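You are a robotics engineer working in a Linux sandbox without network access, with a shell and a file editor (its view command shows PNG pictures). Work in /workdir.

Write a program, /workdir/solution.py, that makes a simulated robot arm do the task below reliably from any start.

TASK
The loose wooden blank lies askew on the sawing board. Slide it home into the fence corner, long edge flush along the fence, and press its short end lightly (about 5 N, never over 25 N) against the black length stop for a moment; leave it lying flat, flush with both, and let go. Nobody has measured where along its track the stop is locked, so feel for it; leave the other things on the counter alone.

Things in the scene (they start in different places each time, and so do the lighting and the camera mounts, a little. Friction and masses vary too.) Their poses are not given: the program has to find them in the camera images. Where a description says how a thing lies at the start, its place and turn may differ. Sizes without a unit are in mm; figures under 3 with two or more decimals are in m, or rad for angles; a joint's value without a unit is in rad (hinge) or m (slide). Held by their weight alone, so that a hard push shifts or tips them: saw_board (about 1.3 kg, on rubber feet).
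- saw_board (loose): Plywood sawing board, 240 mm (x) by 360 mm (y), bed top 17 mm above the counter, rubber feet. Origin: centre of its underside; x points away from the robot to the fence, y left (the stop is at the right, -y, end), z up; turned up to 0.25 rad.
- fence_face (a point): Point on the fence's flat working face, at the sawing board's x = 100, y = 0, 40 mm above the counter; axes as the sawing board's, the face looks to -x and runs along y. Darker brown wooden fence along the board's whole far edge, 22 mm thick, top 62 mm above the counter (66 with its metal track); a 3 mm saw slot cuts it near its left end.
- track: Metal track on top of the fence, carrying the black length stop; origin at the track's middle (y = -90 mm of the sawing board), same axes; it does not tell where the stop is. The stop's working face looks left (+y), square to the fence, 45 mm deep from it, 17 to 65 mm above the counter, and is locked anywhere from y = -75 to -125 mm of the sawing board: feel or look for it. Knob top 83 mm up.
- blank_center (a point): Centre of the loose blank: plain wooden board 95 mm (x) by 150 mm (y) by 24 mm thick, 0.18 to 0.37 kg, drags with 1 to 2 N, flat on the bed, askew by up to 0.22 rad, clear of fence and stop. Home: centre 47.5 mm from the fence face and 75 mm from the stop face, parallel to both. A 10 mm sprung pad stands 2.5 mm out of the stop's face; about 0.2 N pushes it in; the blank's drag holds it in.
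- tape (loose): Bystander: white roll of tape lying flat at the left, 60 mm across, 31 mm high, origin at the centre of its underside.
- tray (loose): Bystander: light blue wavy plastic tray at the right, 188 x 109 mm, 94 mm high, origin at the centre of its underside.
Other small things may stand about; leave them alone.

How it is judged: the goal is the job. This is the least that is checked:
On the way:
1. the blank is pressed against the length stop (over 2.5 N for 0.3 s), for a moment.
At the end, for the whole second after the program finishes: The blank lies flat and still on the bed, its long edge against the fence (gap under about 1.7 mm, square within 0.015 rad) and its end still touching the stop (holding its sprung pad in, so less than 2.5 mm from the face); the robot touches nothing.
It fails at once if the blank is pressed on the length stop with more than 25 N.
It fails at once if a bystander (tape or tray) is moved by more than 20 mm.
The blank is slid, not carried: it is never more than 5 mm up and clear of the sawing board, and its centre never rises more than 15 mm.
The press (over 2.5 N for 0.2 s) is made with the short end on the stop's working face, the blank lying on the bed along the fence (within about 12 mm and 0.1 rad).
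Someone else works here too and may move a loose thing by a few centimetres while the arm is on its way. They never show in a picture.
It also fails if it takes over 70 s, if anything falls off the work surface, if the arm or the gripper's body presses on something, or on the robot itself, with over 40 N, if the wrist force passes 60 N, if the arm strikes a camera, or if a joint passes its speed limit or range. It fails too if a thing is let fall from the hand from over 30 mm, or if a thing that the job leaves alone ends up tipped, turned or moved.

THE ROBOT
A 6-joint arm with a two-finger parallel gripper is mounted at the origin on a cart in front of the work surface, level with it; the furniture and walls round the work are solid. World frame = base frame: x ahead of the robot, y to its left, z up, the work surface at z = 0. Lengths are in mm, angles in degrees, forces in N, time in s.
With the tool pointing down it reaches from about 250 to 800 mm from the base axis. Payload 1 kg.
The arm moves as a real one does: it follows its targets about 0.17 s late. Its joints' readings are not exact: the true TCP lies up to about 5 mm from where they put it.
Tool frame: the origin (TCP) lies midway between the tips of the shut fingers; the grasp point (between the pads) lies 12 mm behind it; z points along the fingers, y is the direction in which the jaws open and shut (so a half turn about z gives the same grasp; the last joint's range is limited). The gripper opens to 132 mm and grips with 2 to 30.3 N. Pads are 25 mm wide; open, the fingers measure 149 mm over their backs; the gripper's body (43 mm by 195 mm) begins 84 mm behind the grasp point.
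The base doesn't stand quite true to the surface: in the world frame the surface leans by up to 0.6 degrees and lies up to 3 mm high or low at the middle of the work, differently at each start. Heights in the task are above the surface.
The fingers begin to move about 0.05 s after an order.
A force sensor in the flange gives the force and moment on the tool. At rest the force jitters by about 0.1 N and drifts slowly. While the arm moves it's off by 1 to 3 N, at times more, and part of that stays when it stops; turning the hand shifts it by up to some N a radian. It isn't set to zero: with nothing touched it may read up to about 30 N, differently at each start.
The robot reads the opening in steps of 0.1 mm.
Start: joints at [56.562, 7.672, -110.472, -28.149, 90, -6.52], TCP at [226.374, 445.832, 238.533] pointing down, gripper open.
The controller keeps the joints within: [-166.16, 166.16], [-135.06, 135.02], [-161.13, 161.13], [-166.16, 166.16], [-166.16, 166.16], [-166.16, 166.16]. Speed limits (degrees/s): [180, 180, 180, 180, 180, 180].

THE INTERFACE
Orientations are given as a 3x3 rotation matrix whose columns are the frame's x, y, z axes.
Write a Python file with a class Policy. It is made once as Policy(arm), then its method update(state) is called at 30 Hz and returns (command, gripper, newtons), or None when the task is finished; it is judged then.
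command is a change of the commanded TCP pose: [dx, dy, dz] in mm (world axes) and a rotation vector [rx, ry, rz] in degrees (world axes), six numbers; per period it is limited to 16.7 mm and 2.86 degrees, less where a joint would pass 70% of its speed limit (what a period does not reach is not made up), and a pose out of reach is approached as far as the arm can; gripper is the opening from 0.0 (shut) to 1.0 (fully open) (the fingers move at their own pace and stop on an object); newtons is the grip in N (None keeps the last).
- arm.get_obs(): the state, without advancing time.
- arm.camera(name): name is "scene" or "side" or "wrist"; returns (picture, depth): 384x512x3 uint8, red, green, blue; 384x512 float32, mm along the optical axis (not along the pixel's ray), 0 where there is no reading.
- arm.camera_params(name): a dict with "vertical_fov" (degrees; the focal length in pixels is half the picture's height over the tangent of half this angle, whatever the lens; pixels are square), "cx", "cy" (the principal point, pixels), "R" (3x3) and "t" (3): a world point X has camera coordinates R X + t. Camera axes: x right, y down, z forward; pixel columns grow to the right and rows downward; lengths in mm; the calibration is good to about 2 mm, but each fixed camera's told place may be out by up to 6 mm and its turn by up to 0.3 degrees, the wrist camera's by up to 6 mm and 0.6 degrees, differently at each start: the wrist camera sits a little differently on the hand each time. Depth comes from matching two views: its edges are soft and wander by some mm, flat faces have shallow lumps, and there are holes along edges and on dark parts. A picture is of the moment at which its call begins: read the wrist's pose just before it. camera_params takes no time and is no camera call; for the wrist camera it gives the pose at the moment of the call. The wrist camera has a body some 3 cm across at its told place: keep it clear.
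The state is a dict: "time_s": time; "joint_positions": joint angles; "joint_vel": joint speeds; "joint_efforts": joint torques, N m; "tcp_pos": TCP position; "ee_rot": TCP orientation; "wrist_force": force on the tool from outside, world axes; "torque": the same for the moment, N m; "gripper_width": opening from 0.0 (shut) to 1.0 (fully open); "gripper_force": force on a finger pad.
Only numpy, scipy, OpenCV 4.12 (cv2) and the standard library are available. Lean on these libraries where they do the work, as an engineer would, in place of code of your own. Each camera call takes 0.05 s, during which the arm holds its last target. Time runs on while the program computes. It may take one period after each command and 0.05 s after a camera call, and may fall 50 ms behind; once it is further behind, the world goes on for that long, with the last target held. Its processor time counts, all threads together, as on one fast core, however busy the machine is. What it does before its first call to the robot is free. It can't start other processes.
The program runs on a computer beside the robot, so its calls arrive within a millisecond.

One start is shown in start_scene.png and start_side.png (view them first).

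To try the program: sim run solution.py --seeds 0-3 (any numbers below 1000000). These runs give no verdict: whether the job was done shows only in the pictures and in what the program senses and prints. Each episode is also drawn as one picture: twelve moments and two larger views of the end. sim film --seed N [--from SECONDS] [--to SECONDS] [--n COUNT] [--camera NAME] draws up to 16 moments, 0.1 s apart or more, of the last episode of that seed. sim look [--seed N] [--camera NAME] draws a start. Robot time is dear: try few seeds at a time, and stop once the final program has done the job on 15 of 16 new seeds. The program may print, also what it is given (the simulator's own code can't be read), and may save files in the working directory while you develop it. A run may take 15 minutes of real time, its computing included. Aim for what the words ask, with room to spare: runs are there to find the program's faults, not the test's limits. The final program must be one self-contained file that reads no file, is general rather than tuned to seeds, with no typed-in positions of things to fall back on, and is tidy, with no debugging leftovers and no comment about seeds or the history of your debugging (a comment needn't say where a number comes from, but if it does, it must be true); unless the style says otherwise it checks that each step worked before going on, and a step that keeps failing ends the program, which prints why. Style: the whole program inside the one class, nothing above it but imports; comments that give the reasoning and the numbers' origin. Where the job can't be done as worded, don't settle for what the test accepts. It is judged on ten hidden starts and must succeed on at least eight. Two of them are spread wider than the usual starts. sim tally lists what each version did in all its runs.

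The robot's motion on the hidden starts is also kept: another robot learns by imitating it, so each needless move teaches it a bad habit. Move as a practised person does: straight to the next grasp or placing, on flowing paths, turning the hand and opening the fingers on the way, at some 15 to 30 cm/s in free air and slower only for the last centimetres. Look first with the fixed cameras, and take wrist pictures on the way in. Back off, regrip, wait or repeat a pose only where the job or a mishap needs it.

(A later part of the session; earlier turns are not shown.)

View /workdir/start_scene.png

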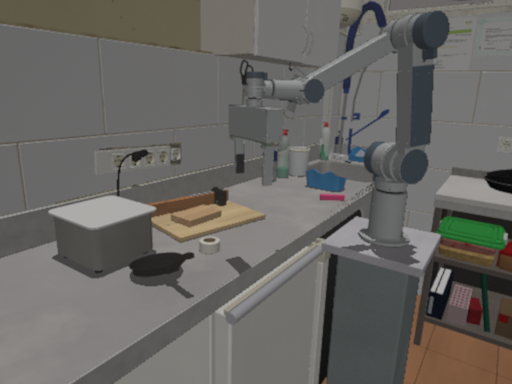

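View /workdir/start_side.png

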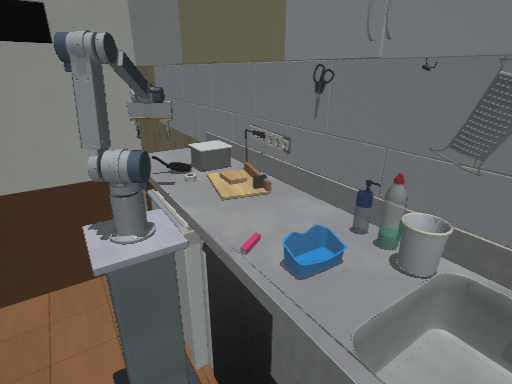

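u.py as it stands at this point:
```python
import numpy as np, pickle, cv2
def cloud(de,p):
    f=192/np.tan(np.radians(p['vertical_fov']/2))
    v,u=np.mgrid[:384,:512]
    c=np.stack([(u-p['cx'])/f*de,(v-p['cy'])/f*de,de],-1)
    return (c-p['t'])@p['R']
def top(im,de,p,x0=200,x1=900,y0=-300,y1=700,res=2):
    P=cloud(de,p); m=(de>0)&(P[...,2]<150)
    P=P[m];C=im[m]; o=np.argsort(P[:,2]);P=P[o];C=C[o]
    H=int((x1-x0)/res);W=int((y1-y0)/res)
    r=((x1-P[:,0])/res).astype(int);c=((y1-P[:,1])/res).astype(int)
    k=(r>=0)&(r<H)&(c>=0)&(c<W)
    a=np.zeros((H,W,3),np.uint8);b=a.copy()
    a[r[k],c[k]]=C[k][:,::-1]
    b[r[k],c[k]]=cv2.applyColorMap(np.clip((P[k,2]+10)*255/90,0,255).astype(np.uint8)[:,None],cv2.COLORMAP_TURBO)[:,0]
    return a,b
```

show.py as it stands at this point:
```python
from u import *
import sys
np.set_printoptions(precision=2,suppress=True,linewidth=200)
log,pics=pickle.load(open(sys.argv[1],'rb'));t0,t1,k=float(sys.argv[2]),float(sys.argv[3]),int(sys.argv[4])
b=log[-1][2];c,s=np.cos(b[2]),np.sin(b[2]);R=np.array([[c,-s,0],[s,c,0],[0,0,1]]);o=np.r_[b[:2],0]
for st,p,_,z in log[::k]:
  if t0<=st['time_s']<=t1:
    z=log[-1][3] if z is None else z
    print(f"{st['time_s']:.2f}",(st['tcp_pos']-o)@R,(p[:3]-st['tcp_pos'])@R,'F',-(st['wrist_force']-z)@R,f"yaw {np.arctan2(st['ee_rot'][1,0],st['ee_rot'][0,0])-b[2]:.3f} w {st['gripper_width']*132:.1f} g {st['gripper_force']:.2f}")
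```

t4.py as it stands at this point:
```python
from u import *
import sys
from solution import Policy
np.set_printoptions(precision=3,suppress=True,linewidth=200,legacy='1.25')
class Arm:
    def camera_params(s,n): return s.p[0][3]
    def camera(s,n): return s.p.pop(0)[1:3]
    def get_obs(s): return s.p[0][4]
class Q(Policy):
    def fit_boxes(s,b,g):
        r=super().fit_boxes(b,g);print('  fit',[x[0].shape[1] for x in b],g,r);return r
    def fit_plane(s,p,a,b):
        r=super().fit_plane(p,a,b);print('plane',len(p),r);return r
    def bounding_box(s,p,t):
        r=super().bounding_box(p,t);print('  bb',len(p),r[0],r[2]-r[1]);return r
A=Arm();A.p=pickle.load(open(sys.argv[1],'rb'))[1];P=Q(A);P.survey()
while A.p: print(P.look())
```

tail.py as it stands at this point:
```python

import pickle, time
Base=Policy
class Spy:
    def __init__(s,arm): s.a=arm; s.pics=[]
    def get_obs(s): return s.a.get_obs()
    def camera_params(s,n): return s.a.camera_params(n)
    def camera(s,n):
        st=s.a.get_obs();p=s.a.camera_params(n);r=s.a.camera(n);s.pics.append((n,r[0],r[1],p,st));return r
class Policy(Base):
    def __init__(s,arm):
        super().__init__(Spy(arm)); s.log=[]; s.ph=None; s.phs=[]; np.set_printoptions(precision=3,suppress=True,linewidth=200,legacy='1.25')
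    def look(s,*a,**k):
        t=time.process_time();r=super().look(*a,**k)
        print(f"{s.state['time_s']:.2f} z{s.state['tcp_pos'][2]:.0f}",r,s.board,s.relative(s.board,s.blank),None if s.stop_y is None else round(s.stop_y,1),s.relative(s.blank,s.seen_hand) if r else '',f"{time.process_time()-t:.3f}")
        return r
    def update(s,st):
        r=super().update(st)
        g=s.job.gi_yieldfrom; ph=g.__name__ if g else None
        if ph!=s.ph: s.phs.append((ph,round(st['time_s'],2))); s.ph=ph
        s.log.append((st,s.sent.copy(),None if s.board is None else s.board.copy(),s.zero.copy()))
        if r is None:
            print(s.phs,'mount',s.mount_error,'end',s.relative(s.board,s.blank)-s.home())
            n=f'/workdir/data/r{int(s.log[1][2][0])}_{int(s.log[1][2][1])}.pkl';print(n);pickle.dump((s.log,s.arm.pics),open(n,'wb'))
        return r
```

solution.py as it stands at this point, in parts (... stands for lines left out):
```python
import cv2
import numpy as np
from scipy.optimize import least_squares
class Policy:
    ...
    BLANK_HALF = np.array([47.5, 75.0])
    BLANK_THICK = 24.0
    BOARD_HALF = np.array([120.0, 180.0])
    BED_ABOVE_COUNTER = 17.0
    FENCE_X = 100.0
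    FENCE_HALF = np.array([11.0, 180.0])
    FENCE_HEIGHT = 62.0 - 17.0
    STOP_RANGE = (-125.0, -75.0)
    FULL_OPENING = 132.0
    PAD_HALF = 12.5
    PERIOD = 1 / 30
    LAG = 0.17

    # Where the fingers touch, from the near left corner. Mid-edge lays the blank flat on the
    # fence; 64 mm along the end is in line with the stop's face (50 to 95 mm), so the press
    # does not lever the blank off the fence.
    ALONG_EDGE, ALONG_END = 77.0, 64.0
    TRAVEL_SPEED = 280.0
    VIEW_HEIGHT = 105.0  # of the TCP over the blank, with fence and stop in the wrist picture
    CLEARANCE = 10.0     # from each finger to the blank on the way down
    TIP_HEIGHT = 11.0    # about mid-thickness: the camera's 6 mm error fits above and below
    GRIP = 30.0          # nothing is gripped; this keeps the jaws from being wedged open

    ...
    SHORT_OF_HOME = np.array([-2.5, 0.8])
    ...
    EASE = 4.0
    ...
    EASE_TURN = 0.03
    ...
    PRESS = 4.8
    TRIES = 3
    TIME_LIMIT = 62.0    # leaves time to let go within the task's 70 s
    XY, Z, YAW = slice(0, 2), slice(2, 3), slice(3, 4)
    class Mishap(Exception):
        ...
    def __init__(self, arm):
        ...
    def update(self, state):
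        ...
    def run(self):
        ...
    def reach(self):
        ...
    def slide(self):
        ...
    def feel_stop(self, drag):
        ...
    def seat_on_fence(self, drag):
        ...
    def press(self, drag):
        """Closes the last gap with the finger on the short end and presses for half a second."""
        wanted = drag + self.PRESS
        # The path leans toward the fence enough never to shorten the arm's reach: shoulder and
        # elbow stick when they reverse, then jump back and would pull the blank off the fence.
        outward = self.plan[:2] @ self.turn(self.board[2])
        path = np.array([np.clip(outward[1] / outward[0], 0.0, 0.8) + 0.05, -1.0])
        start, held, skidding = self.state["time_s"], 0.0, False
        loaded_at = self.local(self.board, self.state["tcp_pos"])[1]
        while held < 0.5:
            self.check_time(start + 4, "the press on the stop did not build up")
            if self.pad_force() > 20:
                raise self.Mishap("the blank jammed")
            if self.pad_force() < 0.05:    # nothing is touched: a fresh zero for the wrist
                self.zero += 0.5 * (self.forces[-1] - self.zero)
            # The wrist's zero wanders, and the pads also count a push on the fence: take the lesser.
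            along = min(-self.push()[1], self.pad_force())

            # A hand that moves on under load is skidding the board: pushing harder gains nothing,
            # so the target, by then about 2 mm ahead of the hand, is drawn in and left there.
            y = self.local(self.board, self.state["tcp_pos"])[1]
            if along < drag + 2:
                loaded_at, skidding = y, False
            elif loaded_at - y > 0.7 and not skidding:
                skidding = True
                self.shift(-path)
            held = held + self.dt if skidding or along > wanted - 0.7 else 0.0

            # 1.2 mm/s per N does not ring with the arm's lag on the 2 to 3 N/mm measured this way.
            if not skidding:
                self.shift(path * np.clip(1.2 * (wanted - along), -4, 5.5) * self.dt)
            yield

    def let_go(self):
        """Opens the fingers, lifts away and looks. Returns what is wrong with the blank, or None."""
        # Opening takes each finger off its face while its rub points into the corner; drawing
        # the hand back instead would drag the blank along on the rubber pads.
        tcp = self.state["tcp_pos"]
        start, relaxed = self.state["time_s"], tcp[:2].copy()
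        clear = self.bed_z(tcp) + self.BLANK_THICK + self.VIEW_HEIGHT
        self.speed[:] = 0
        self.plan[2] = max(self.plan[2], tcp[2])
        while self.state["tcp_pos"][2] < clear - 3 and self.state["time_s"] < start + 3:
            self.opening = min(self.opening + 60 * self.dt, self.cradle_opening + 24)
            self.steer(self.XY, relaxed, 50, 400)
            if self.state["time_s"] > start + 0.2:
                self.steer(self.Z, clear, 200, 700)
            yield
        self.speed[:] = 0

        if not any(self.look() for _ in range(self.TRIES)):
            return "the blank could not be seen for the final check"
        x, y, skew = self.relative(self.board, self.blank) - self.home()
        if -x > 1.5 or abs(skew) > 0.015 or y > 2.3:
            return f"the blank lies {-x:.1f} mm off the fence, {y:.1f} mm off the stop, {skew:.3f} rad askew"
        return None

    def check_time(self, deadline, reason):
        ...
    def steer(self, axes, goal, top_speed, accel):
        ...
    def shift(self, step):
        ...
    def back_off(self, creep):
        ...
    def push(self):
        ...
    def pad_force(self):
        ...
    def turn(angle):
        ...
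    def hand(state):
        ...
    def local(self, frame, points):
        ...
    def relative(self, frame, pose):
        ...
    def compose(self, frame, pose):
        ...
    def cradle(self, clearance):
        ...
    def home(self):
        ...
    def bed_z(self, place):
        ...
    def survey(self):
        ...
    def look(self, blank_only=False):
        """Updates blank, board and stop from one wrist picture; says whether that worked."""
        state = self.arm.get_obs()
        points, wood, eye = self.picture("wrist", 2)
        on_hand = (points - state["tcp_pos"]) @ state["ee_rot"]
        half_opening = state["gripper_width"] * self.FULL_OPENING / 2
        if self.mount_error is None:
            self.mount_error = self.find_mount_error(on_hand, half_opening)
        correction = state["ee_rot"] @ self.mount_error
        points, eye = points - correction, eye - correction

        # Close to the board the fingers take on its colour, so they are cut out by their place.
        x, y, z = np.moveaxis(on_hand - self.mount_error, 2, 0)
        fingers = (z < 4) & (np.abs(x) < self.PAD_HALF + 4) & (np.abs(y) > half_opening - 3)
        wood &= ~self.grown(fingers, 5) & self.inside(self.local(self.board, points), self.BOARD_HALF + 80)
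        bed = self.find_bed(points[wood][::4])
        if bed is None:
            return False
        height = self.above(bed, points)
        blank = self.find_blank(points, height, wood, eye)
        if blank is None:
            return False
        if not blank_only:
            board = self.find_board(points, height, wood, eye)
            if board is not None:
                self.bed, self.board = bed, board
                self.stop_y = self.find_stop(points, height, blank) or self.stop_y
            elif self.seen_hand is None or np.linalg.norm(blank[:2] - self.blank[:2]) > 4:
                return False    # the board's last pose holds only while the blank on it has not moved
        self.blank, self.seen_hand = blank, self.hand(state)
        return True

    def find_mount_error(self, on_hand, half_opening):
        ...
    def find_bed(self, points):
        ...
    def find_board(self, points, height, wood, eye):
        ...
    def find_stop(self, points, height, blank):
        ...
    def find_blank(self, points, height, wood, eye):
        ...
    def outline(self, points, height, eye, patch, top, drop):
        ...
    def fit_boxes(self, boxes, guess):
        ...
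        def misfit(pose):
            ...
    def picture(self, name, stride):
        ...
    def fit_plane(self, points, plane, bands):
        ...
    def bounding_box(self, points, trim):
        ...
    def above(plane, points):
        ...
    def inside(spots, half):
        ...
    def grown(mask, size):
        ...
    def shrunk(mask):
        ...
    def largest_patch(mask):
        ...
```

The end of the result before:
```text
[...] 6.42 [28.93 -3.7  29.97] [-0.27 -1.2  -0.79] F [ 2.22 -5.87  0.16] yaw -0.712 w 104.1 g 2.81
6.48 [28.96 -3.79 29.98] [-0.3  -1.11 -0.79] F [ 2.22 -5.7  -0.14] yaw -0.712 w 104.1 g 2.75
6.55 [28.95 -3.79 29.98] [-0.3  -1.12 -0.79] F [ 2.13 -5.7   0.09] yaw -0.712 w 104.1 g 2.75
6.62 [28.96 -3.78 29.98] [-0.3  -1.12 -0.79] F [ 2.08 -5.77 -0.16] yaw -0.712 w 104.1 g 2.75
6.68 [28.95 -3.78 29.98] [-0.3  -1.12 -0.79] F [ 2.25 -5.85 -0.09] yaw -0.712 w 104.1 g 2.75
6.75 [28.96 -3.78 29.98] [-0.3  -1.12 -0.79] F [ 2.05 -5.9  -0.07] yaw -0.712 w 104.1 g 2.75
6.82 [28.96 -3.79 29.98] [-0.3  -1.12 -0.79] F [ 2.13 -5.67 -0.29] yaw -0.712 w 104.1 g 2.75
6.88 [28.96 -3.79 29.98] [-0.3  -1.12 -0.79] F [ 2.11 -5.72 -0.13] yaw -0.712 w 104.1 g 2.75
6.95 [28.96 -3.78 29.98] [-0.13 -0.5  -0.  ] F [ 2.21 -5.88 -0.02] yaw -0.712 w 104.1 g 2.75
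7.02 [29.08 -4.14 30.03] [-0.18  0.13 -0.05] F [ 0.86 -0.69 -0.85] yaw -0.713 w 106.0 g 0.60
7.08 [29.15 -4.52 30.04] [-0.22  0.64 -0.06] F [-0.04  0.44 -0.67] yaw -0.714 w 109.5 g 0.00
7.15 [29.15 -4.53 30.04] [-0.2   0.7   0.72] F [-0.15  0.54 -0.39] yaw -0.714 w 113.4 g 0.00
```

```bash
cd /workdir; python3 - <<'E'
s=open('solution.py').read()
def rep(a,b):
    global s
    assert s.count(a)==1,(a,s.count(a)); s=s.replace(a,b)
rep("ALONG_EDGE, ALONG_END = 77.0, 64.0","ALONG_EDGE, ALONG_END = 77.0, 58.0")
rep("64 mm along the end","58 mm along the end")
rep('''        start, held, skidding = self.state["time_s"], 0.0, False
''','''        start, held, skidding, eased = self.state["time_s"], 0.0, False, self.opening
''')
rep('''            # The wrist's zero wanders, and''','''            else:
                # The finger's rub on the end loads the fence. Shutting the jaws a little lessens
                # it, opening them adds to it; 1 N keeps the blank there and costs little friction.
                change = np.clip(1.5 * (1.0 - self.push()[0]), -3, 3) * self.dt
                self.opening = np.clip(self.opening + change, eased - 2, eased + 1)
            # The wrist's zero wanders, and''')
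open('solution.py','w').write(s)
t=open('tail.py').read()
t=t.replace("        if ph!=s.ph: s.phs","""        if SNAP and ph=='seat_on_fence' and not hasattr(s,'a1') and s.pad_force()>2.2 and s.push()[0]>2.6 and st['time_s']>s.phs[-1][1]+.5 and s.ph==ph: s.a1=1
        if SNAP and ph=='press' and s.ph==ph and not hasattr(s,'a2') and st['time_s']>s.phs[-1][1]+.02: s.a2=1; s.arm.camera('wrist'); s.arm.pics[-1]=('seat',)+s.arm.pics[-1][1:]
        if SNAP and ph=='let_go' and s.ph==ph and not hasattr(s,'a3') and st['time_s']>s.phs[-1][1]+.3: s.a3=1; s.arm.camera('wrist'); s.arm.pics[-1]=('free',)+s.arm.pics[-1][1:]
        if ph!=s.ph: s.phs""").replace("Base=Policy","Base=Policy; SNAP=True")
open('tail.py','w').write(t)
E
cat > flush.py <<'E'
from u import *
import sys,copy
from solution import Policy
np.set_printoptions(precision=3,suppress=True,linewidth=200,legacy='1.25')
class Arm:
    def camera_params(s,n): return s.p[0][3]
    def camera(s,n): return s.p.pop(0)[1:3]
    def get_obs(s): return s.p[0][4]
for f in sys.argv[1:]:
    A=Arm();A.p=pickle.load(open(f,'rb'))[1];P=Policy(A);P.survey();o={}
    while A.p:
        n=A.p[0][0];low=A.get_obs()['tcp_pos'][2]<45
        P.look(blank_only=low and n=='wrist');o[n]=(P.relative(P.board,P.blank),P.board.copy())
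    print(f,*[f"{k}: x {v[0][0]-52.5:.2f} skew {v[0][2]:.4f} |" for k,v in o.items()],'board moved',P.relative(o['seat'][1],o['free'][1]))
E
cat solution.py tail.py > dev.py; sim run dev.py --seeds 0-3 | grep -v ' z[0-9]* True'; python3 flush.py data/r460_-70.pkl data/r584_81.pkl data/r529_31.pkl data/r442_134.pkl;  python3 show.py data/r529_31.pkl 6 7.9 2; echo; python3 show.py data/r460_-70.pkl 5.8 7.6 3; echo;  python3 show.py data/r584_81.pkl 5.8 7.8 3; echo; python3 show.py data/r442_134.pkl 5.3 7.2 3
```

```text
seed 0: ran (10.02 s)
  peaks (forces smoothed over 0.04 s; joint_speed as a share of its limit): {'wrist_N': 5.6, 'joint_speed': 0.39}
  printed:
    Done: the blank was pressed on the stop and lies home.
    [('reach', 0.0), ('slide', 3.4), ('seat_on_fence', 4.73), ('press', 5.8), ('let_go', 7.38), (None, 8.67)] mount [-3.64  2.46  0.  ] end [0.732 0.358 0.004]
    /workdir/data/r460_-70.pkl
seed 1: ran (9.93 s)
  peaks (forces smoothed over 0.04 s; joint_speed as a share of its limit): {'wrist_N': 5.27, 'joint_speed': 0.37}
  printed:
    Done: the blank was pressed on the stop and lies home.
    [('reach', 0.0), ('slide', 3.13), ('seat_on_fence', 4.82), ('press', 5.78), ('let_go', 7.33), (None, 8.58)] mount [-2.864 -3.623  0.   ] end [ 0.472  0.386 -0.004]
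    /workdir/data/r584_81.pkl
seed 2: ran (9.83 s)
  peaks (forces smoothed over 0.04 s; joint_speed as a share of its limit): {'wrist_N': 5.82, 'joint_speed': 0.42}
  printed:
    Done: the blank was pressed on the stop and lies home.
    [('reach', 0.0), ('slide', 3.3), ('seat_on_fence', 4.63), ('press', 6.08), ('let_go', 7.23), (None, 8.48)] mount [-5.019  1.291  0.   ] end [ 0.718  0.281 -0.008]
    /workdir/data/r529_31.pkl
seed 3: ran (9.67 s)
  peaks (forces smoothed over 0.04 s; joint_speed as a share of its limit): {'wrist_N': 6.67, 'joint_speed': 0.38}
  printed:
    Done: the blank was pressed on the stop and lies home.
    [('reach', 0.0), ('slide', 2.7), ('seat_on_fence', 4.32), ('press', 5.35), ('let_go', 7.07), (None, 8.32)] mount [-0.282  0.716  0.   ] end [ 0.731  0.238 -0.   ]
    /workdir/data/r442_134.pkl
seed 0 drawn, picture: /workdir/pics/film_35_0.png
seed 1 drawn, picture: /workdir/pics/film_35_1.png
seed 2 drawn, picture: /workdir/pics/film_35_2.png
seed 3 drawn, picture: /workdir/pics/film_35_3.png
4 run
data/r460_-70.pkl wrist: x 0.73 skew 0.0039 | seat: x 0.72 skew -0.0003 | free: x 0.69 skew -0.0014 | board moved [ 0.133  5.124 -0.001]
data/r584_81.pkl wrist: x 0.47 skew -0.0040 | seat: x 0.84 skew -0.0026 | free: x 0.80 skew -0.0044 | board moved [ 0.023  1.19  -0.001]
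data/r529_31.pkl wrist: x 0.72 skew -0.0084 | seat: x 0.78 skew -0.0014 | free: x 0.75 skew -0.0027 | board moved [  0.027 -10.817  -0.002]
data/r442_134.pkl wrist: x 0.71 skew -0.0006 | seat: x 0.87 skew -0.0016 | free: x 0.73 skew -0.0018 | board moved [  0.166 -11.47   -0.   ]
6.02 [24.71 24.83 30.41] [ 0.71 -0.61 -0.8 ] F [ 2.79 -0.57 -1.43] yaw -0.630 w 96.4 g 1.18
6.08 [24.79 24.84 30.34] [ 0.22 -0.81 -0.73] F [ 3.93 -0.41 -2.28] yaw -0.630 w 96.4 g 1.76
6.20 [25.39 24.77 30.57] [-0.15 -1.38 -0.96] F [-0.17 -0.26 -0.11] yaw -0.637 w 99.3 g 0.00
6.27 [25.72 24.56 30.74] [-0.35 -1.54 -1.13] F [-0.21  0.34  0.11] yaw -0.647 w 100.0 g 0.00
6.33 [25.83 24.23 30.74] [-0.32 -1.57 -1.13] F [-0.11 -0.    0.11] yaw -0.653 w 100.1 g 0.00
6.40 [25.86 24.01 30.71] [-0.21 -1.72 -1.1 ] F [ 1.87 -1.31 -0.22] yaw -0.656 w 100.2 g 0.74
6.47 [25.89 23.88 30.7 ] [-0.12 -1.93 -1.09] F [ 2.44 -1.7  -0.29] yaw -0.657 w 100.2 g 0.76
6.53 [25.96 23.62 30.7 ] [-0.07 -2.02 -1.09] F [ 2.03 -1.44 -0.17] yaw -0.658 w 100.1 g 0.77
6.60 [26.   23.51 30.69] [-0.01 -2.17 -1.08] F [ 3.3  -3.06 -0.03] yaw -0.658 w 100.0 g 1.66
6.67 [26.01 23.51 30.69] [ 0.03 -2.33 -1.08] F [ 3.3  -4.28  0.1 ] yaw -0.659 w 99.9 g 2.17
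6.73 [26.03 23.52 30.69] [ 0.04 -2.41 -1.08] F [ 2.87 -5.56  0.42] yaw -0.659 w 99.8 g 2.76
6.80 [26.09 23.44 30.71] [-0.01 -2.36 -1.1 ] F [ 1.6  -5.31  0.94] yaw -0.659 w 99.6 g 2.57
6.87 [26.16 23.26 30.71] [-0.06 -2.21 -1.1 ] F [ 1.4  -5.53  0.55] yaw -0.659 w 99.4 g 2.65
6.93 [26.2  23.12 30.72] [-0.1  -2.11 -1.11] F [ 1.33 -5.64  0.68] yaw -0.660 w 99.3 g 2.68
7.00 [26.23 23.03 30.72] [-0.11 -2.06 -1.11] F [ 1.31 -5.78  0.79] yaw -0.660 w 99.3 g 2.68
7.07 [26.25 22.98 30.72] [-0.12 -2.04 -1.11] F [ 1.32 -5.55  0.75] yaw -0.660 w 99.2 g 2.69
7.13 [26.26 22.94 30.72] [-0.12 -2.03 -1.11] F [ 1.45 -5.59  0.72] yaw -0.660 w 99.2 g 2.69
7.20 [26.27 22.9  30.72] [-0.12 -2.03 -1.11] F [ 1.5  -5.56  0.6 ] yaw -0.660 w 99.2 g 2.69
7.27 [26.29 22.87 30.72] [-0.07 -1.03  0.  ] F [ 1.58 -5.71  0.59] yaw -0.660 w 99.1 g 2.68
7.33 [26.37 22.43 30.71] [-0.12 -0.01  0.01] F [ 2.5  -2.02  0.58] yaw -0.660 w 101.0 g 0.70
7.40 [26.62 21.64 30.74] [-0.35  1.04 -0.02] F [ 1.08 -1.13 -0.13] yaw -0.661 w 104.4 g 0.00
7.47 [26.63 21.56 30.74] [-0.36  1.24  0.77] F [ 1.02 -1.27 -0.12] yaw -0.661 w 108.3 g 0.00
7.53 [26.38 21.5  30.55] [-0.1   1.35  4.85] F [ 0.72 -0.64 -0.25] yaw -0.662 w 112.2 g 0.00
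7.65 [25.45 21.32 30.  ] [ 0.83  1.57 21.16] F [ 1.16 -0.3   0.34] yaw -0.662 w 117.1 g 0.00
7.72 [24.63 21.15 32.14] [ 1.65  1.74 31.49] F [ 0.49 -0.28  2.04] yaw -0.663 w 119.5 g 0.00
7.78 [24.84 21.19 40.09] [ 1.44  1.69 36.88] F [ 2.27 -0.44  1.65] yaw -0.663 w 120.2 g 0.00
7.85 [25.87 21.4  51.72] [ 0.41  1.49 38.59] F [1.79 0.58 0.72] yaw -0.663 w 120.3 g 0.00

5.80 [24.59 35.2  34.49] [ 0.2  -0.7  -0.73] F [ 4.56  0.09 -2.89] yaw -0.649 w 96.4 g 1.92
5.95 [25.2  35.22 34.62] [-0.22 -1.55 -0.86] F [-0.07  0.1   0.15] yaw -0.661 w 99.8 g 0.00
6.05 [25.31 34.79 34.64] [-0.21 -1.67 -0.88] F [ 0.14 -0.    0.04] yaw -0.671 w 100.1 g 0.00
6.15 [25.33 34.35 34.6 ] [-0.11 -1.77 -0.85] F [ 1.16 -1.71  0.17] yaw -0.675 w 100.2 g 0.65
6.25 [25.41 33.89 34.6 ] [-0.06 -1.86 -0.84] F [ 1.15 -1.37  0.29] yaw -0.677 w 100.2 g 0.64
6.35 [25.51 33.31 34.6 ] [-0.04 -1.82 -0.84] F [ 1.02 -2.46  0.02] yaw -0.678 w 100.2 g 1.00
6.45 [25.51 33.18 34.57] [ 0.03 -2.   -0.82] F [ 1.91 -4.26  0.03] yaw -0.679 w 100.2 g 1.89
6.55 [25.53 33.1  34.56] [ 0.04 -2.09 -0.81] F [ 2.04 -5.33  0.15] yaw -0.678 w 100.1 g 2.55
6.65 [25.61 32.9  34.59] [-0.01 -2.01 -0.83] F [ 1.   -5.46  0.67] yaw -0.678 w 100.0 g 2.54
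6.75 [25.66 32.67 34.6 ] [-0.03 -1.9  -0.84] F [ 0.5  -5.87  0.59] yaw -0.678 w 99.9 g 2.55
6.85 [25.69 32.52 34.6 ] [-0.04 -1.87 -0.84] F [ 0.62 -5.77  0.81] yaw -0.678 w 100.0 g 2.55
6.95 [25.7  32.42 34.59] [-0.27 -0.77 -0.84] F [ 1.   -5.71  0.62] yaw -0.678 w 100.0 g 2.48
7.05 [25.7  32.42 34.59] [-0.27 -0.76 -0.84] F [ 0.91 -5.52  0.67] yaw -0.678 w 100.0 g 2.44
7.15 [25.7  32.42 34.59] [-0.27 -0.76 -0.84] F [ 1.13 -5.5   0.86] yaw -0.678 w 100.0 g 2.43
7.25 [25.7  32.42 34.59] [-0.27 -0.77 -0.84] F [ 1.13 -5.5   0.84] yaw -0.678 w 100.0 g 2.41
7.35 [25.7  32.42 34.59] [-0.27 -0.76 -0.83] F [ 0.96 -5.84  0.61] yaw -0.678 w 100.0 g 2.43
7.45 [25.63 32.26 34.56] [-0.01 -0.06  0.04] F [ 3.18 -4.23 -0.5 ] yaw -0.678 w 100.6 g 1.89
7.55 [25.81 31.39 34.63] [-0.14  0.96 -0.04] F [-0.52 -1.18 -0.11] yaw -0.680 w 105.4 g 0.00

5.90 [24.96 10.37 31.26] [-0.43 -1.06 -0.74] F [ 0.41 -0.33  0.1 ] yaw -0.656 w 99.3 g 0.00
6.00 [25.01 10.36 31.26] [-0.45 -1.59 -0.74] F [ 0.38  0.14 -0.1 ] yaw -0.668 w 100.1 g 0.00
6.10 [24.97  9.95 31.25] [-0.39 -1.73 -0.73] F [-0.08 -0.87  0.12] yaw -0.674 w 100.2 g 0.32
6.20 [24.93  9.48 31.24] [-0.32 -1.82 -0.72] F [ 0.61 -1.49  0.23] yaw -0.676 w 100.2 g 0.46
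6.30 [24.89  8.92 31.24] [-0.24 -1.8  -0.72] F [ 0.74 -1.52  0.62] yaw -0.677 w 100.3 g 0.49
6.40 [24.84  8.32 31.23] [-0.17 -1.74 -0.71] F [ 1.1  -2.13  0.11] yaw -0.678 w 100.4 g 0.87
6.50 [24.81  8.16 31.22] [-0.12 -1.95 -0.7 ] F [ 0.97 -3.69  0.21] yaw -0.678 w 100.4 g 1.66
6.60 [24.81  8.06 31.21] [-0.11 -2.11 -0.69] F [ 0.37 -4.78  0.52] yaw -0.677 w 100.5 g 2.09
6.70 [24.82  7.94 31.2 ] [-0.1  -2.12 -0.69] F [ 1.01 -5.79  0.47] yaw -0.677 w 100.5 g 2.70
6.80 [24.89  7.57 31.27] [-0.17 -1.91 -0.75] F [ 0.3  -5.23  1.73] yaw -0.677 w 100.6 g 2.34
6.90 [24.97  7.14 31.23] [-0.31 -0.48 -0.71] F [ 0.38 -5.29  0.95] yaw -0.677 w 100.6 g 2.39
7.00 [25.    7.1  31.21] [-0.33 -0.43 -0.69] F [ 0.58 -4.97  0.6 ] yaw -0.677 w 100.7 g 2.18
7.10 [24.99  7.08 31.2 ] [-0.33 -0.42 -0.68] F [ 0.8  -4.52  0.61] yaw -0.677 w 100.8 g 2.05
7.20 [24.98  7.04 31.2 ] [-0.32 -0.37 -0.68] F [ 1.11 -4.8   0.35] yaw -0.677 w 100.8 g 2.24
7.30 [24.98  7.01 31.2 ] [-0.31 -0.35 -0.68] F [ 1.18 -5.09  0.47] yaw -0.677 w 101.0 g 2.36
7.40 [24.94  6.83 31.2 ] [-0.05  0.07  0.  ] F [ 2.03 -4.02 -0.23] yaw -0.677 w 101.5 g 1.87
7.50 [25.18  5.87 31.48] [-0.23  1.11 -0.28] F [-0.3  -0.83  0.26] yaw -0.679 w 106.2 g 0.00
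7.60 [25.71  5.61 31.9 ] [-0.74  1.39  1.64] F [-0.52 -0.6   0.43] yaw -0.680 w 112.1 g 0.00
7.75 [24.96  5.79 31.37] [ 0.02  1.22 20.27] F [-0.96  0.41 -0.15] yaw -0.680 w 118.8 g 0.00

5.35 [24.54 -1.51 29.79] [ 0.04 -0.52 -0.71] F [ 4.05 -0.81 -3.17] yaw -0.633 w 96.4 g 2.01
5.50 [25.14 -1.56 29.9 ] [-0.32 -1.29 -0.82] F [0.07 0.13 0.22] yaw -0.645 w 99.8 g 0.00
5.60 [25.26 -1.93 29.91] [-0.27 -1.47 -0.83] F [-0.08  0.08  0.07] yaw -0.655 w 100.1 g 0.00
5.70 [25.29 -2.26 29.88] [-0.14 -1.69 -0.8 ] F [ 1.38 -1.72 -0.36] yaw -0.659 w 100.2 g 0.82
5.80 [25.36 -2.62 29.86] [-0.04 -1.89 -0.79] F [ 1.34 -1.54 -0.37] yaw -0.660 w 100.2 g 0.89
5.90 [25.49 -3.18 29.85] [-0.01 -1.88 -0.78] F [ 2.3  -2.56 -0.2 ] yaw -0.662 w 100.2 g 1.31
6.00 [25.5  -3.26 29.83] [ 0.1  -2.19 -0.75] F [ 3.31 -4.32  0.01] yaw -0.662 w 100.1 g 2.17
6.10 [25.54 -3.28 29.82] [ 0.12 -2.36 -0.75] F [ 2.82 -5.84  0.31] yaw -0.662 w 99.9 g 2.86
6.20 [25.61 -3.35 29.85] [ 0.08 -2.38 -0.77] F [ 1.59 -5.69  0.6 ] yaw -0.662 w 99.6 g 2.79
6.30 [25.7  -3.59 29.87] [ 0.02 -2.25 -0.79] F [ 0.83 -5.85  0.57] yaw -0.662 w 99.4 g 2.95
6.40 [25.74 -3.76 29.87] [ 0.01 -2.19 -0.79] F [ 0.65 -6.22  0.81] yaw -0.662 w 99.4 g 2.96
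6.50 [25.76 -3.88 29.86] [ 0.02 -2.18 -0.78] F [ 0.91 -6.36  0.59] yaw -0.662 w 99.4 g 2.96
6.60 [25.78 -3.98 29.86] [-0.29 -1.11 -0.78] F [ 1.08 -6.4   0.15] yaw -0.662 w 99.4 g 2.96
6.70 [25.79 -3.99 29.86] [-0.3  -1.1  -0.78] F [ 1.04 -6.25  0.05] yaw -0.662 w 99.4 g 2.90
6.80 [25.79 -3.99 29.86] [-0.3  -1.1  -0.79] F [ 1.11 -5.98  0.13] yaw -0.662 w 99.4 g 2.87
6.90 [25.79 -3.99 29.86] [-0.3  -1.09 -0.78] F [ 1.06 -6.06  0.3 ] yaw -0.662 w 99.4 g 2.85
7.00 [25.79 -4.   29.86] [-0.29 -1.09 -0.78] F [ 0.98 -6.14  0.17] yaw -0.662 w 99.4 g 2.87
7.10 [25.79 -3.99 29.86] [-0.13 -0.49  0.  ] F [ 1.19 -6.31  0.14] yaw -0.662 w 99.4 g 2.87
7.20 [25.94 -4.72 29.9 ] [-0.19  0.58 -0.04] F [-0.24 -0.22 -0.57] yaw -0.663 w 103.0 g 0.02
```

```bash
cd /workdir; python3 t4.py data/r529_31.pkl | tail -20; sim tally; python3 - <<'E'
from u import *
log,pics=pickle.load(open('data/r529_31.pkl','rb'));P=pics[-3:]
a=np.hstack([p[1][...,::-1] for p in P])
b=np.hstack([cv2.applyColorMap(np.clip((cloud(p[2],p[3])[...,2]+10)*255/100,0,255).astype(np.uint8),cv2.COLORMAP_TURBO)*(p[2]>0)[...,None] for p in P])
cv2.imwrite('pics/w.png',np.vstack([a,b]))
E
```

View /workdir/pics/w.png

```text
  fit [594, 29] [529.21   31.231  -0.22 ] [529.512  30.737  -0.212]
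True
plane 6805 [ 0.004  0.005 15.963]
  bb 13401 -0.21999999999999953 [ 91.103 144.236]
  fit [318] [577.62    0.231  -0.22 ] [577.711   1.375  -0.214]
  bb 3402 -0.21999999999999953 [ 18.633 172.789]
  fit [584, 0] [515.855 -29.204  -0.22 ] [517.564 -24.715  -0.213]
True
plane 6689 [ 0.004  0.005 16.039]
  bb 13358 -0.21999999999999953 [ 90.679 144.153]
  fit [344] [577.711  -0.897  -0.22 ] [577.499  -0.04   -0.218]
  bb 3123 -0.21999999999999953 [ 18.849 166.811]
  fit [546, 0] [514.07  -39.141  -0.22 ] [515.306 -35.294  -0.215]
True
plane 4714 [ 0.005  0.006 15.665]
  bb 4167 -0.21999999999999953 [ 86.977 143.687]
  fit [225] [579.678  -2.337  -0.22 ] [577.48   -0.183  -0.224]
  bb 1060 -0.21999999999999953 [ 16.384 263.905]
  fit [519, 311] [528.749  28.313  -0.22 ] [529.849  31.118  -0.215]
True
version 1, cap0.py: 8 runs, on seeds 0-7; peak wrist force 0 N, highest fall 0 mm, largest shift of a thing to be left alone 0 mm
version 2, cap1.py: 3 runs, on seeds 0-2; peak wrist force 1 N, highest fall 0 mm, largest shift of a thing to be left alone 0 mm
version 3, dev.py: 1 runs, on seeds 2; peak wrist force 15 N, highest fall 0 mm, largest shift of a thing to be left alone 0 mm
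version 4, dev.py: 3 runs, on seeds 0-2; peak wrist force 9 N, highest fall 0 mm, largest shift of a thing to be left alone 0 mm
version 5, dev.py: 4 runs, on seeds 0-3; peak wrist force 11 N, highest fall 0 mm, largest shift of a thing to be left alone 0 mm
version 6, dev.py: 4 runs, on seeds 0-3; peak wrist force 8 N, highest fall 0 mm, largest shift of a thing to be left alone 0 mm
version 7, dev.py: 4 runs, on seeds 0-3; peak wrist force 7 N, highest fall 0 mm, largest shift of a thing to be left alone 0 mm
version 8, dev.py: 4 runs, on seeds 0-3; peak wrist force 7 N, highest fall 0 mm, largest shift of a thing to be left alone 0 mm
version 9, dev.py: 4 runs, on seeds 0-3; peak wrist force 7 N, highest fall 0 mm, largest shift of a thing to be left alone 0 mm
The program as it stands hasn't run.
```

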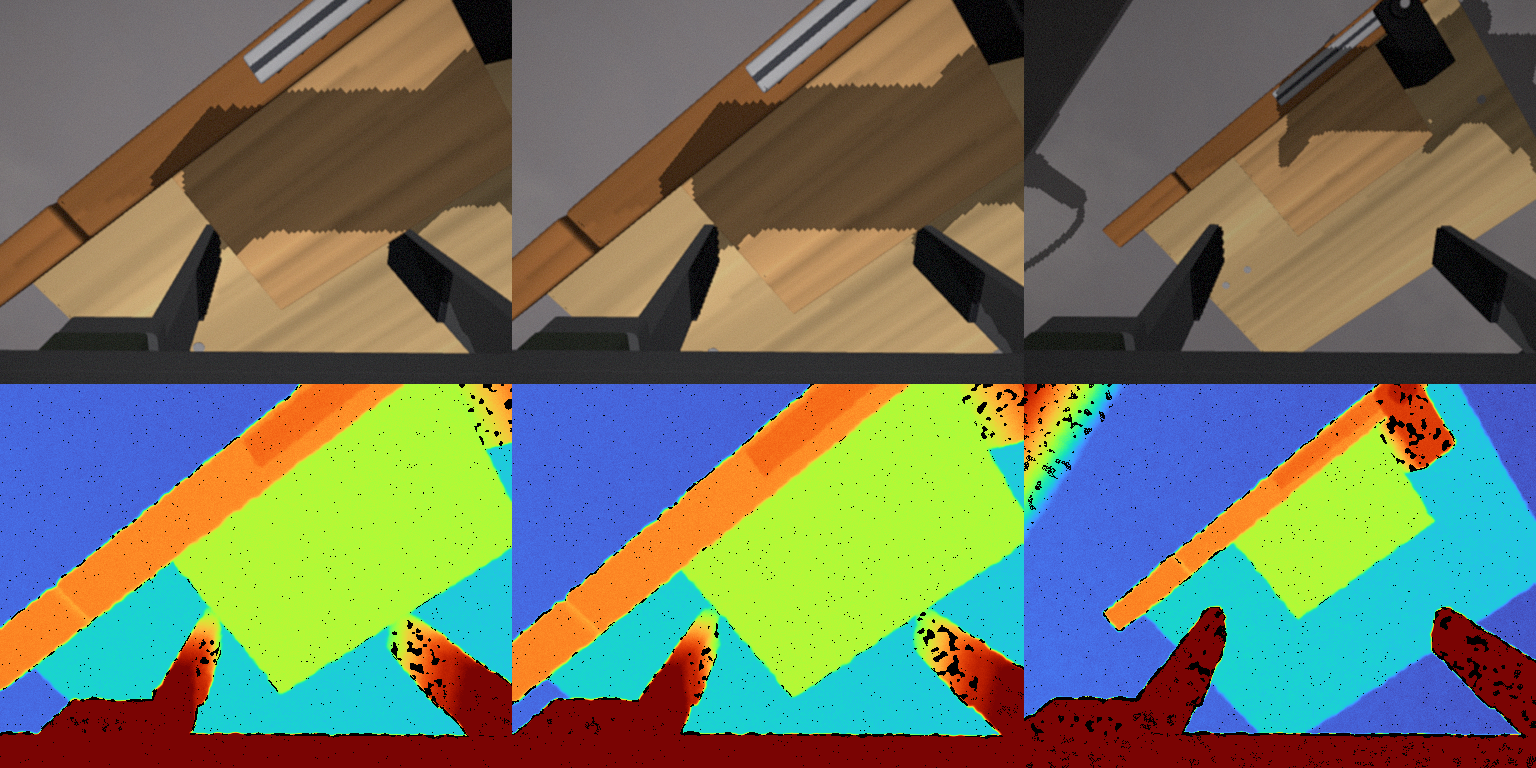

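```bash
cd /workdir; python3 - <<'E'
s=open('solution.py').read()
def rep(a,b):
    global s
    assert s.count(a)==1,(a,s.count(a)); s=s.replace(a,b)
rep("(np.abs(y) > half_opening - 3)","(np.abs(np.abs(y) - half_opening - 4) < 8)")
rep("                self.shift(-path)\n","                self.shift(-0.7 * path)\n")
rep('''        if -x > 1.5 or abs(skew) > 0.015 or y > 2.3:
            return f"the blank lies {-x:.1f} mm off the fence, {y:.1f} mm off the stop, {skew:.3f} rad askew"
''','''        gap = 0.6 - x    # a blank known to be on the fence measured about 0.6 mm into it
        if gap > 1.4 or y > 2.0 or abs(skew) > 0.015:
            return f"the blank lies {gap:.1f} mm off the fence, {y:.1f} mm off the stop, {skew:.3f} rad askew"
''')
open('solution.py','w').write(s)
E
python3 flush.py data/r460_-70.pkl data/r584_81.pkl data/r529_31.pkl data/r442_134.pkl; mkdir -p old; mv data/r*.pkl old/
cat solution.py tail.py > dev.py; sim run dev.py --seeds 10-17 | cut -c1-190;  python3 flush.py data/r*.pkl
```

```text
data/r460_-70.pkl wrist: x 0.74 skew 0.0039 | seat: x 0.72 skew 0.0005 | free: x 0.72 skew -0.0007 | board moved [ 0.206 -0.24  -0.001]
data/r584_81.pkl wrist: x 0.46 skew -0.0039 | seat: x 0.88 skew -0.0011 | free: x 0.85 skew -0.0035 | board moved [ 0.109 -0.    -0.001]
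data/r529_31.pkl wrist: x 0.71 skew -0.0084 | seat: x 0.81 skew -0.0006 | free: x 0.79 skew -0.0019 | board moved [ 0.156 -0.751 -0.002]
data/r442_134.pkl wrist: x 0.73 skew -0.0001 | seat: x 0.89 skew -0.0006 | free: x 0.78 skew -0.0005 | board moved [ 0.192 -0.001 -0.   ]
seed 10: ran (9.5 s)
  peaks (forces smoothed over 0.04 s; joint_speed as a share of its limit): {'wrist_N': 5.27, 'joint_speed': 0.42}
  printed:
    1.30 z240 True [529.072 101.425  -0.178] [-7.233 63.829 -0.029] None [-122.251   90.97     0.421] 0.048
    1.55 z240 True [529.501 101.435  -0.177] [-6.952 64.033 -0.033] -100.2 [-74.126  67.28    0.223] 0.043
    1.80 z227 True [529.508 101.532  -0.176] [-6.822 63.466 -0.031] -100.2 [-42.773  58.784  -0.028] 0.051
    2.05 z178 True [529.843 100.676  -0.177] [-7.265 64.044 -0.03 ] -99.3 [-36.53   57.964  -0.313] 0.045
    2.30 z119 True [529.768  99.737  -0.175] [-7.212 64.674 -0.033] -99.3 [-35.815  58.081  -0.57 ] 0.035
    2.55 z77 True [529.573  99.436  -0.175] [-7.266 64.623 -0.034] -99.3 [-36.215  57.796  -0.64 ] 0.049
    3.63 z30 True [529.573  99.436  -0.175] [-1.958 58.462 -0.031] -99.3 [-28.778  43.143  -0.632] 0.036
    4.02 z29 True [529.573  99.436  -0.175] [18.998 27.695 -0.001] -99.3 [-28.696  43.266  -0.634] 0.035
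    4.40 z29 True [529.573  99.436  -0.175] [38.811 -4.49  -0.002] -99.3 [-28.695  43.154  -0.632] 0.020
    8.15 z143 True [530.352  99.406  -0.182] [ 52.629 -24.588   0.006] -100.3 [-27.262  40.707  -0.664] 0.048
    Done: the blank was pressed on the stop and lies home.
    [('reach', 0.0), ('slide', 3.03), ('seat_on_fence', 4.55), ('press', 5.52), ('let_go', 6.87), (None, 8.15)] mount [-3.993 -3.272  0.   ] end [0.129 0.704 0.006]
    /workdir/data/r524_102.pkl
seed 11: ran (9.6 s)
  peaks (forces smoothed over 0.04 s; joint_speed as a share of its limit): {'wrist_N': 6.94, 'joint_speed': 0.38}
  printed:
    1.67 z241 True [556.729  24.919  -0.24 ] [10.213 42.466  0.196] None [-96.3   117.764   0.117] 0.053
    1.92 z236 True [556.222  24.94   -0.244] [10.641 42.855  0.2  ] -116.7 [-58.389  79.638  -0.056] 0.054
    2.17 z206 True [555.903  24.981  -0.242] [11.183 43.493  0.198] -116.8 [-37.646  58.614  -0.287] 0.047
    2.42 z149 True [556.593  24.659  -0.236] [10.437 43.904  0.194] -117.1 [-34.501  55.955  -0.549] 0.035
    2.67 z95 True [557.096  24.605  -0.234] [ 9.942 44.167  0.194] -117.1 [-34.53   55.655  -0.642] 0.046
    2.92 z62 True [557.257  24.932  -0.235] [10.106 43.885  0.193] -117.1 [-35.636  55.453  -0.642] 0.032
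    3.90 z27 True [557.257  24.932  -0.235] [12.714 36.773  0.147] -117.1 [-28.717  42.573  -0.621] 0.028
    4.28 z27 True [557.257  24.932  -0.235] [25.634  0.471  0.02 ] -117.1 [-28.803  42.579  -0.62 ] 0.047
    4.63 z27 True [557.257  24.932  -0.235] [ 42.128 -28.383  -0.001] -117.1 [-28.734  42.569  -0.62 ] 0.034
    8.25 z142 True [557.054  26.505  -0.242] [ 53.196 -43.15    0.001] -117.2 [-26.697  41.081  -0.647] 0.050
    Done: the blank was pressed on the stop and lies home.
    [('reach', 0.0), ('slide', 3.3), ('seat_on_fence', 4.72), ('press', 5.82), ('let_go', 6.97), (None, 8.25)] mount [-4.867  2.051  0.   ] end [ 0.696 -0.977  0.001]
    /workdir/data/r557_23.pkl
seed 12: ran (9.43 s)
  peaks (forces smoothed over 0.04 s; joint_speed as a share of its limit): {'wrist_N': 5.72, 'joint_speed': 0.39}
  printed:
    1.00 z239 True [496.093 205.238  -0.174] [-5.089 63.217  0.185] None [-112.456  100.798    0.33 ] 0.034
    1.25 z238 True [496.867 205.404  -0.172] [-5.36  63.828  0.183] -106.9 [-66.748  74.672   0.091] 0.029
    1.50 z221 True [497.814 204.938  -0.168] [-5.249 63.9    0.175] -107.0 [-41.651  59.254  -0.184] 0.052
    1.75 z168 True [498.319 204.199  -0.165] [-5.41  64.342  0.172] -107.0 [-37.902  57.621  -0.469] 0.029
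    2.00 z110 True [498.317 203.7    -0.167] [-5.599 64.461  0.175] -107.0 [-37.284  57.472  -0.622] 0.035
    2.25 z73 True [498.317 203.7    -0.167] [-5.578 63.996  0.173] -107.0 [-37.792  57.198  -0.639] 0.033
    3.27 z34 True [498.317 203.7    -0.167] [-2.314 56.909  0.12 ] -107.0 [-29.232  42.485  -0.614] 0.023
    3.65 z34 True [498.317 203.7    -0.167] [14.167 23.227  0.009] -107.0 [-29.212  42.375  -0.614] 0.034
    4.03 z34 True [498.317 203.7    -0.167] [35.035 -9.004 -0.   ] -107.0 [-29.277  42.415  -0.614] 0.022
    8.08 z150 True [499.393 204.648  -0.169] [ 53.125 -33.438  -0.007] -108.2 [-26.947  40.432  -0.637] 0.069
    Done: the blank was pressed on the stop and lies home.
    [('reach', 0.0), ('slide', 2.67), ('seat_on_fence', 4.22), ('press', 5.28), ('let_go', 6.8), (None, 8.08)] mount [1.282 0.03  0.   ] end [ 0.625 -0.251 -0.007]
    /workdir/data/r494_203.pkl
seed 13: ran (9.43 s)
  peaks (forces smoothed over 0.04 s; joint_speed as a share of its limit): {'wrist_N': 6.86, 'joint_speed': 0.38}
  printed:
    1.17 z239 True [530.927 184.723  -0.126] [10.518 62.044  0.18 ] None [-113.178  108.466    0.225] 0.035
    1.42 z238 True [530.819 184.728  -0.128] [10.845 61.577  0.181] None [-67.539  80.272   0.014] 0.050
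    1.67 z221 True [530.592 183.864  -0.124] [10.773 62.3    0.183] -119.8 [-40.561  60.837  -0.248] 0.042
    1.92 z166 True [530.521 183.812  -0.121] [10.648 62.495  0.18 ] -119.8 [-36.139  57.009  -0.523] 0.058
    2.17 z111 True [530.54  183.641  -0.121] [10.427 62.613  0.178] -119.8 [-36.601  56.526  -0.632] 0.031
    2.42 z74 True [530.407 183.799  -0.121] [10.524 62.665  0.175] -119.8 [-37.54   55.884  -0.638] 0.044
    3.43 z36 True [530.407 183.799  -0.121] [13.503 55.448  0.136] -119.8 [-28.729  43.205  -0.628] 0.019
    3.82 z34 True [530.407 183.799  -0.121] [22.361 17.735  0.015] -119.8 [-28.742  43.15   -0.628] 0.035
    4.20 z36 True [530.407 183.799  -0.121] [ 38.015 -17.309  -0.002] -119.8 [-28.785  43.185  -0.626] 0.024
    8.08 z150 True [531.058 184.782  -0.127] [ 53.191 -46.589  -0.002] -121.4 [-26.546  41.848  -0.652] 0.056
    Done: the blank was pressed on the stop and lies home.
    [('reach', 0.0), ('slide', 2.83), ('seat_on_fence', 4.42), ('press', 5.42), ('let_go', 6.83), (None, 8.08)] mount [-0.617  3.357  0.   ] end [ 0.691 -0.19  -0.002]
    /workdir/data/r518_189.pkl
seed 14: ran (9.28 s, 0.05 s of it while the program computed)
  peaks (forces smoothed over 0.04 s; joint_speed as a share of its limit): {'wrist_N': 6.77, 'joint_speed': 0.4}
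  printed:
    1.30 z242 True [580.199 134.561   0.174] [ 1.375 67.154 -0.013] None [-104.487  117.879    0.266] 0.038
    1.55 z242 True [580.194 134.968   0.174] [ 2.098 66.789 -0.011] -93.4 [-64.242  80.058   0.112] 0.038
    1.80 z224 True [580.409 134.948   0.176] [ 2.379 66.821 -0.02 ] -93.9 [-40.677  59.394  -0.097] 0.062
    2.05 z173 True [581.057 134.351   0.176] [ 2.003 66.843 -0.017] -93.4 [-35.454  57.125  -0.382] 0.053
    2.30 z113 True [580.676 133.664   0.176] [ 2.118 67.169 -0.013] -93.4 [-33.774  57.242  -0.601] 0.049
    2.55 z74 True [580.472 133.478   0.175] [ 1.854 67.208 -0.014] -93.4 [-34.315  56.523  -0.639] 0.033
    3.60 z31 True [580.472 133.478   0.175] [ 6.505 61.066 -0.008] -93.4 [-28.054  43.499  -0.643] 0.037
    3.98 z31 True [580.472 133.478   0.175] [25.106 28.786 -0.001] -93.4 [-28.123  43.389  -0.643] 0.032
    4.33 z31 True [580.472 133.478   0.175] [41.375 -0.984 -0.   ] -93.4 [-28.041  43.404  -0.643] 0.025
    7.88 z146 True [581.178 134.434   0.175] [ 52.938 -17.863   0.004] -93.1 [-27.644  40.853  -0.679] 0.063
    Done: the blank was pressed on the stop and lies home.
    [('reach', 0.0), ('slide', 3.0), ('seat_on_fence', 4.45), ('press', 5.48), ('let_go', 6.6), (None, 7.88)] mount [-3.239  1.988  0.   ] end [0.438 0.209 0.004]
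    /workdir/data/r576_138.pkl
seed 15: ran (9.8 s)
  peaks (forces smoothed over 0.04 s; joint_speed as a share of its limit): {'wrist_N': 5.81, 'joint_speed': 0.42}
  printed:
    1.17 z239 True [540.493 211.228  -0.231] [-6.835 65.056 -0.018] None [-129.502   58.157    0.465] 0.039
    1.42 z238 True [540.664 211.644  -0.234] [-6.767 65.148 -0.019] -96.7 [-77.731  52.88    0.241] 0.033
    1.67 z224 True [541.247 212.083  -0.232] [-6.891 65.14  -0.021] -97.4 [-45.51   54.48   -0.026] 0.043
    1.92 z177 True [541.74  212.008  -0.234] [-7.012 65.025 -0.017] -97.4 [-39.059  56.805  -0.316] 0.040
    2.17 z119 True [542.272 211.584  -0.234] [-7.019 65.187 -0.016] -97.4 [-39.114  57.427  -0.573] 0.053
    2.42 z78 True [542.278 210.783  -0.234] [-7.042 65.294 -0.019] -97.4 [-39.277  57.442  -0.639] 0.049
    3.47 z34 True [542.278 210.783  -0.234] [-1.734 59.564  0.   ] -97.4 [-27.419  43.987  -0.654] 0.022
    3.85 z32 True [542.278 210.783  -0.234] [17.71  27.275 -0.004] -97.4 [-27.773  43.98   -0.65 ] 0.045
    4.23 z33 True [542.278 210.783  -0.234] [38.947 -3.753 -0.003] -97.4 [-27.812  43.931  -0.648] 0.032
    8.45 z147 True [543.483 211.443  -0.238] [ 52.603 -21.882   0.   ] -97.3 [-24.327  41.418  -0.677] 0.044
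    Done: the blank was pressed on the stop and lies home.
    [('reach', 0.0), ('slide', 2.87), ('seat_on_fence', 4.35), ('press', 5.68), ('let_go', 7.2), (None, 8.45)] mount [-0.004 -4.837  0.   ] end [0.103 0.375 0.   ]
    /workdir/data/r536_212.pkl
seed 16: ran (10.53 s)
  peaks (forces smoothed over 0.04 s; joint_speed as a share of its limit): {'wrist_N': 5.8, 'joint_speed': 0.42}
  printed:
    1.70 z240 True [556.307 -37.047  -0.083] [-10.033  70.879  -0.197] None [-114.955   94.009    0.44 ] 0.047
    1.95 z241 True [556.259 -37.047  -0.082] [-9.61  71.046 -0.203] -93.3 [-69.635  66.072   0.29 ] 0.051
    2.20 z232 True [555.911 -36.954  -0.082] [-9.203 71.09  -0.198] -93.4 [-41.883  57.228   0.068] 0.041
    2.45 z190 True [556.182 -37.122  -0.082] [-9.394 71.797 -0.2  ] -93.4 [-35.98   56.226  -0.213] 0.059
    2.70 z138 True [556.378 -36.931  -0.079] [-9.446 71.562 -0.199] -93.4 [-34.683  56.682  -0.503] 0.053
    2.95 z89 True [556.349 -37.162  -0.08 ] [-9.371 71.629 -0.202] -93.4 [-35.791  56.406  -0.629] 0.038
    4.07 z37 True [556.349 -37.162  -0.08 ] [-4.642 65.125 -0.18 ] -93.4 [-27.745  43.841  -0.644] 0.027
    4.45 z37 True [556.349 -37.162  -0.08 ] [17.453 35.086 -0.044] -93.4 [-27.723  43.813  -0.644] 0.026
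    4.83 z37 True [556.349 -37.162  -0.08 ] [38.472  3.071 -0.   ] -93.4 [-27.701  43.685  -0.645] 0.026
    9.18 z151 True [557.197 -36.596  -0.084] [ 53.022 -19.402  -0.002] -94.1 [-27.217  41.261  -0.671] 0.059
    Done: the blank was pressed on the stop and lies home.
    [('reach', 0.0), ('slide', 3.47), ('seat_on_fence', 4.98), ('press', 6.32), ('let_go', 7.9), (None, 9.18)] mount [-3.78  -0.718  0.   ] end [ 0.522 -0.344 -0.002]
    /workdir/data/r555_-37.pkl
seed 17: ran (10.07 s)
  peaks (forces smoothed over 0.04 s; joint_speed as a share of its limit): {'wrist_N': 5.03, 'joint_speed': 0.38}
  printed:
    1.57 z240 True [508.562  -3.333  -0.074] [-1.688 55.793  0.103] None [-77.184 124.723   0.156] 0.030
    1.82 z239 True [508.536  -3.652  -0.079] [-1.25  56.046  0.105] -111.9 [-50.262  80.422  -0.01 ] 0.033
    2.07 z223 True [508.935  -3.752  -0.07 ] [-0.99  56.185  0.104] -113.1 [-35.539  58.625  -0.256] 0.030
    2.32 z168 True [509.391  -3.987  -0.069] [-1.676 56.49   0.093] -113.1 [-34.259  55.717  -0.517] 0.033
    2.57 z112 True [509.836  -4.022  -0.068] [-2.071 56.537  0.094] -113.1 [-34.244  55.484  -0.632] 0.056
    2.82 z76 True [509.456  -4.058  -0.072] [-1.81  56.478  0.101] -113.1 [-34.829  55.661  -0.646] 0.052
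    3.83 z38 True [509.456  -4.058  -0.072] [ 1.193 49.08   0.057] -113.1 [-28.586  43.046  -0.622] 0.024
    4.22 z38 True [509.456  -4.058  -0.072] [17.965 15.718 -0.004] -113.1 [-28.598  42.963  -0.62 ] 0.034
    4.60 z38 True [509.456  -4.058  -0.072] [ 37.954 -16.772   0.   ] -113.1 [-28.641  43.061  -0.621] 0.036
    8.72 z152 True [510.096  -2.153  -0.079] [ 53.666 -40.858  -0.003] -115.0 [-28.75   41.266  -0.643] 0.060
    Done: the blank was pressed on the stop and lies home.
    [('reach', 0.0), ('slide', 3.23), ('seat_on_fence', 4.75), ('press', 6.05), ('let_go', 7.4), (None, 8.72)] mount [ 3.016 -0.678  0.   ] end [ 1.166 -0.881 -0.003]
    /workdir/data/r510_1.pkl
seed 10 drawn, picture: /workdir/pics/film_43_10.png
seed 11 drawn, picture: /workdir/pics/film_43_11.png
seed 12 drawn, picture: /workdir/pics/film_43_12.png
seed 13 drawn, picture: /workdir/pics/film_43_13.png
seed 14 drawn, picture: /workdir/pics/film_43_14.png
seed 15 drawn, picture: /workdir/pics/film_43_15.png
seed 16 drawn, picture: /workdir/pics/film_43_16.png
seed 17 drawn, picture: /workdir/pics/film_43_17.png
8 run
data/r494_203.pkl wrist: x 0.63 skew -0.0070 | seat: x 1.00 skew -0.0025 | free: x 0.99 skew -0.0003 | board moved [ 0.456  0.002 -0.002]
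data/r510_1.pkl wrist: x 1.17 skew -0.0033 | seat: x 1.61 skew -0.0011 | free: x 1.48 skew -0.0018 | board moved [ 0.285 -0.    -0.002]
data/r518_189.pkl wrist: x 0.69 skew -0.0019 | seat: x 0.90 skew -0.0002 | free: x 1.00 skew -0.0013 | board moved [-0.009 -0.001  0.   ]
data/r524_102.pkl wrist: x 0.13 skew 0.0056 | seat: x 0.42 skew -0.0004 | free: x 0.36 skew -0.0001 | board moved [ 0.351 -0.001 -0.003]
data/r536_212.pkl wrist: x 0.10 skew 0.0001 | seat: x 0.42 skew -0.0031 | free: x 0.38 skew -0.0011 | board moved [ 0.412 -0.001 -0.003]
data/r555_-37.pkl wrist: x 0.52 skew -0.0021 | seat: x 0.86 skew -0.0010 | free: x 0.73 skew -0.0015 | board moved [ 0.184 -0.989 -0.001]
data/r557_23.pkl wrist: x 0.69 skew 0.0005 | seat: x 1.25 skew 0.0029 | free: x 1.12 skew -0.0013 | board moved [ 0.057  0.154 -0.   ]
data/r576_138.pkl wrist: x 0.44 skew 0.0040 | seat: x 0.55 skew -0.0014 | free: x 0.46 skew 0.0015 | board moved [0.046 0.125 0.   ]
```

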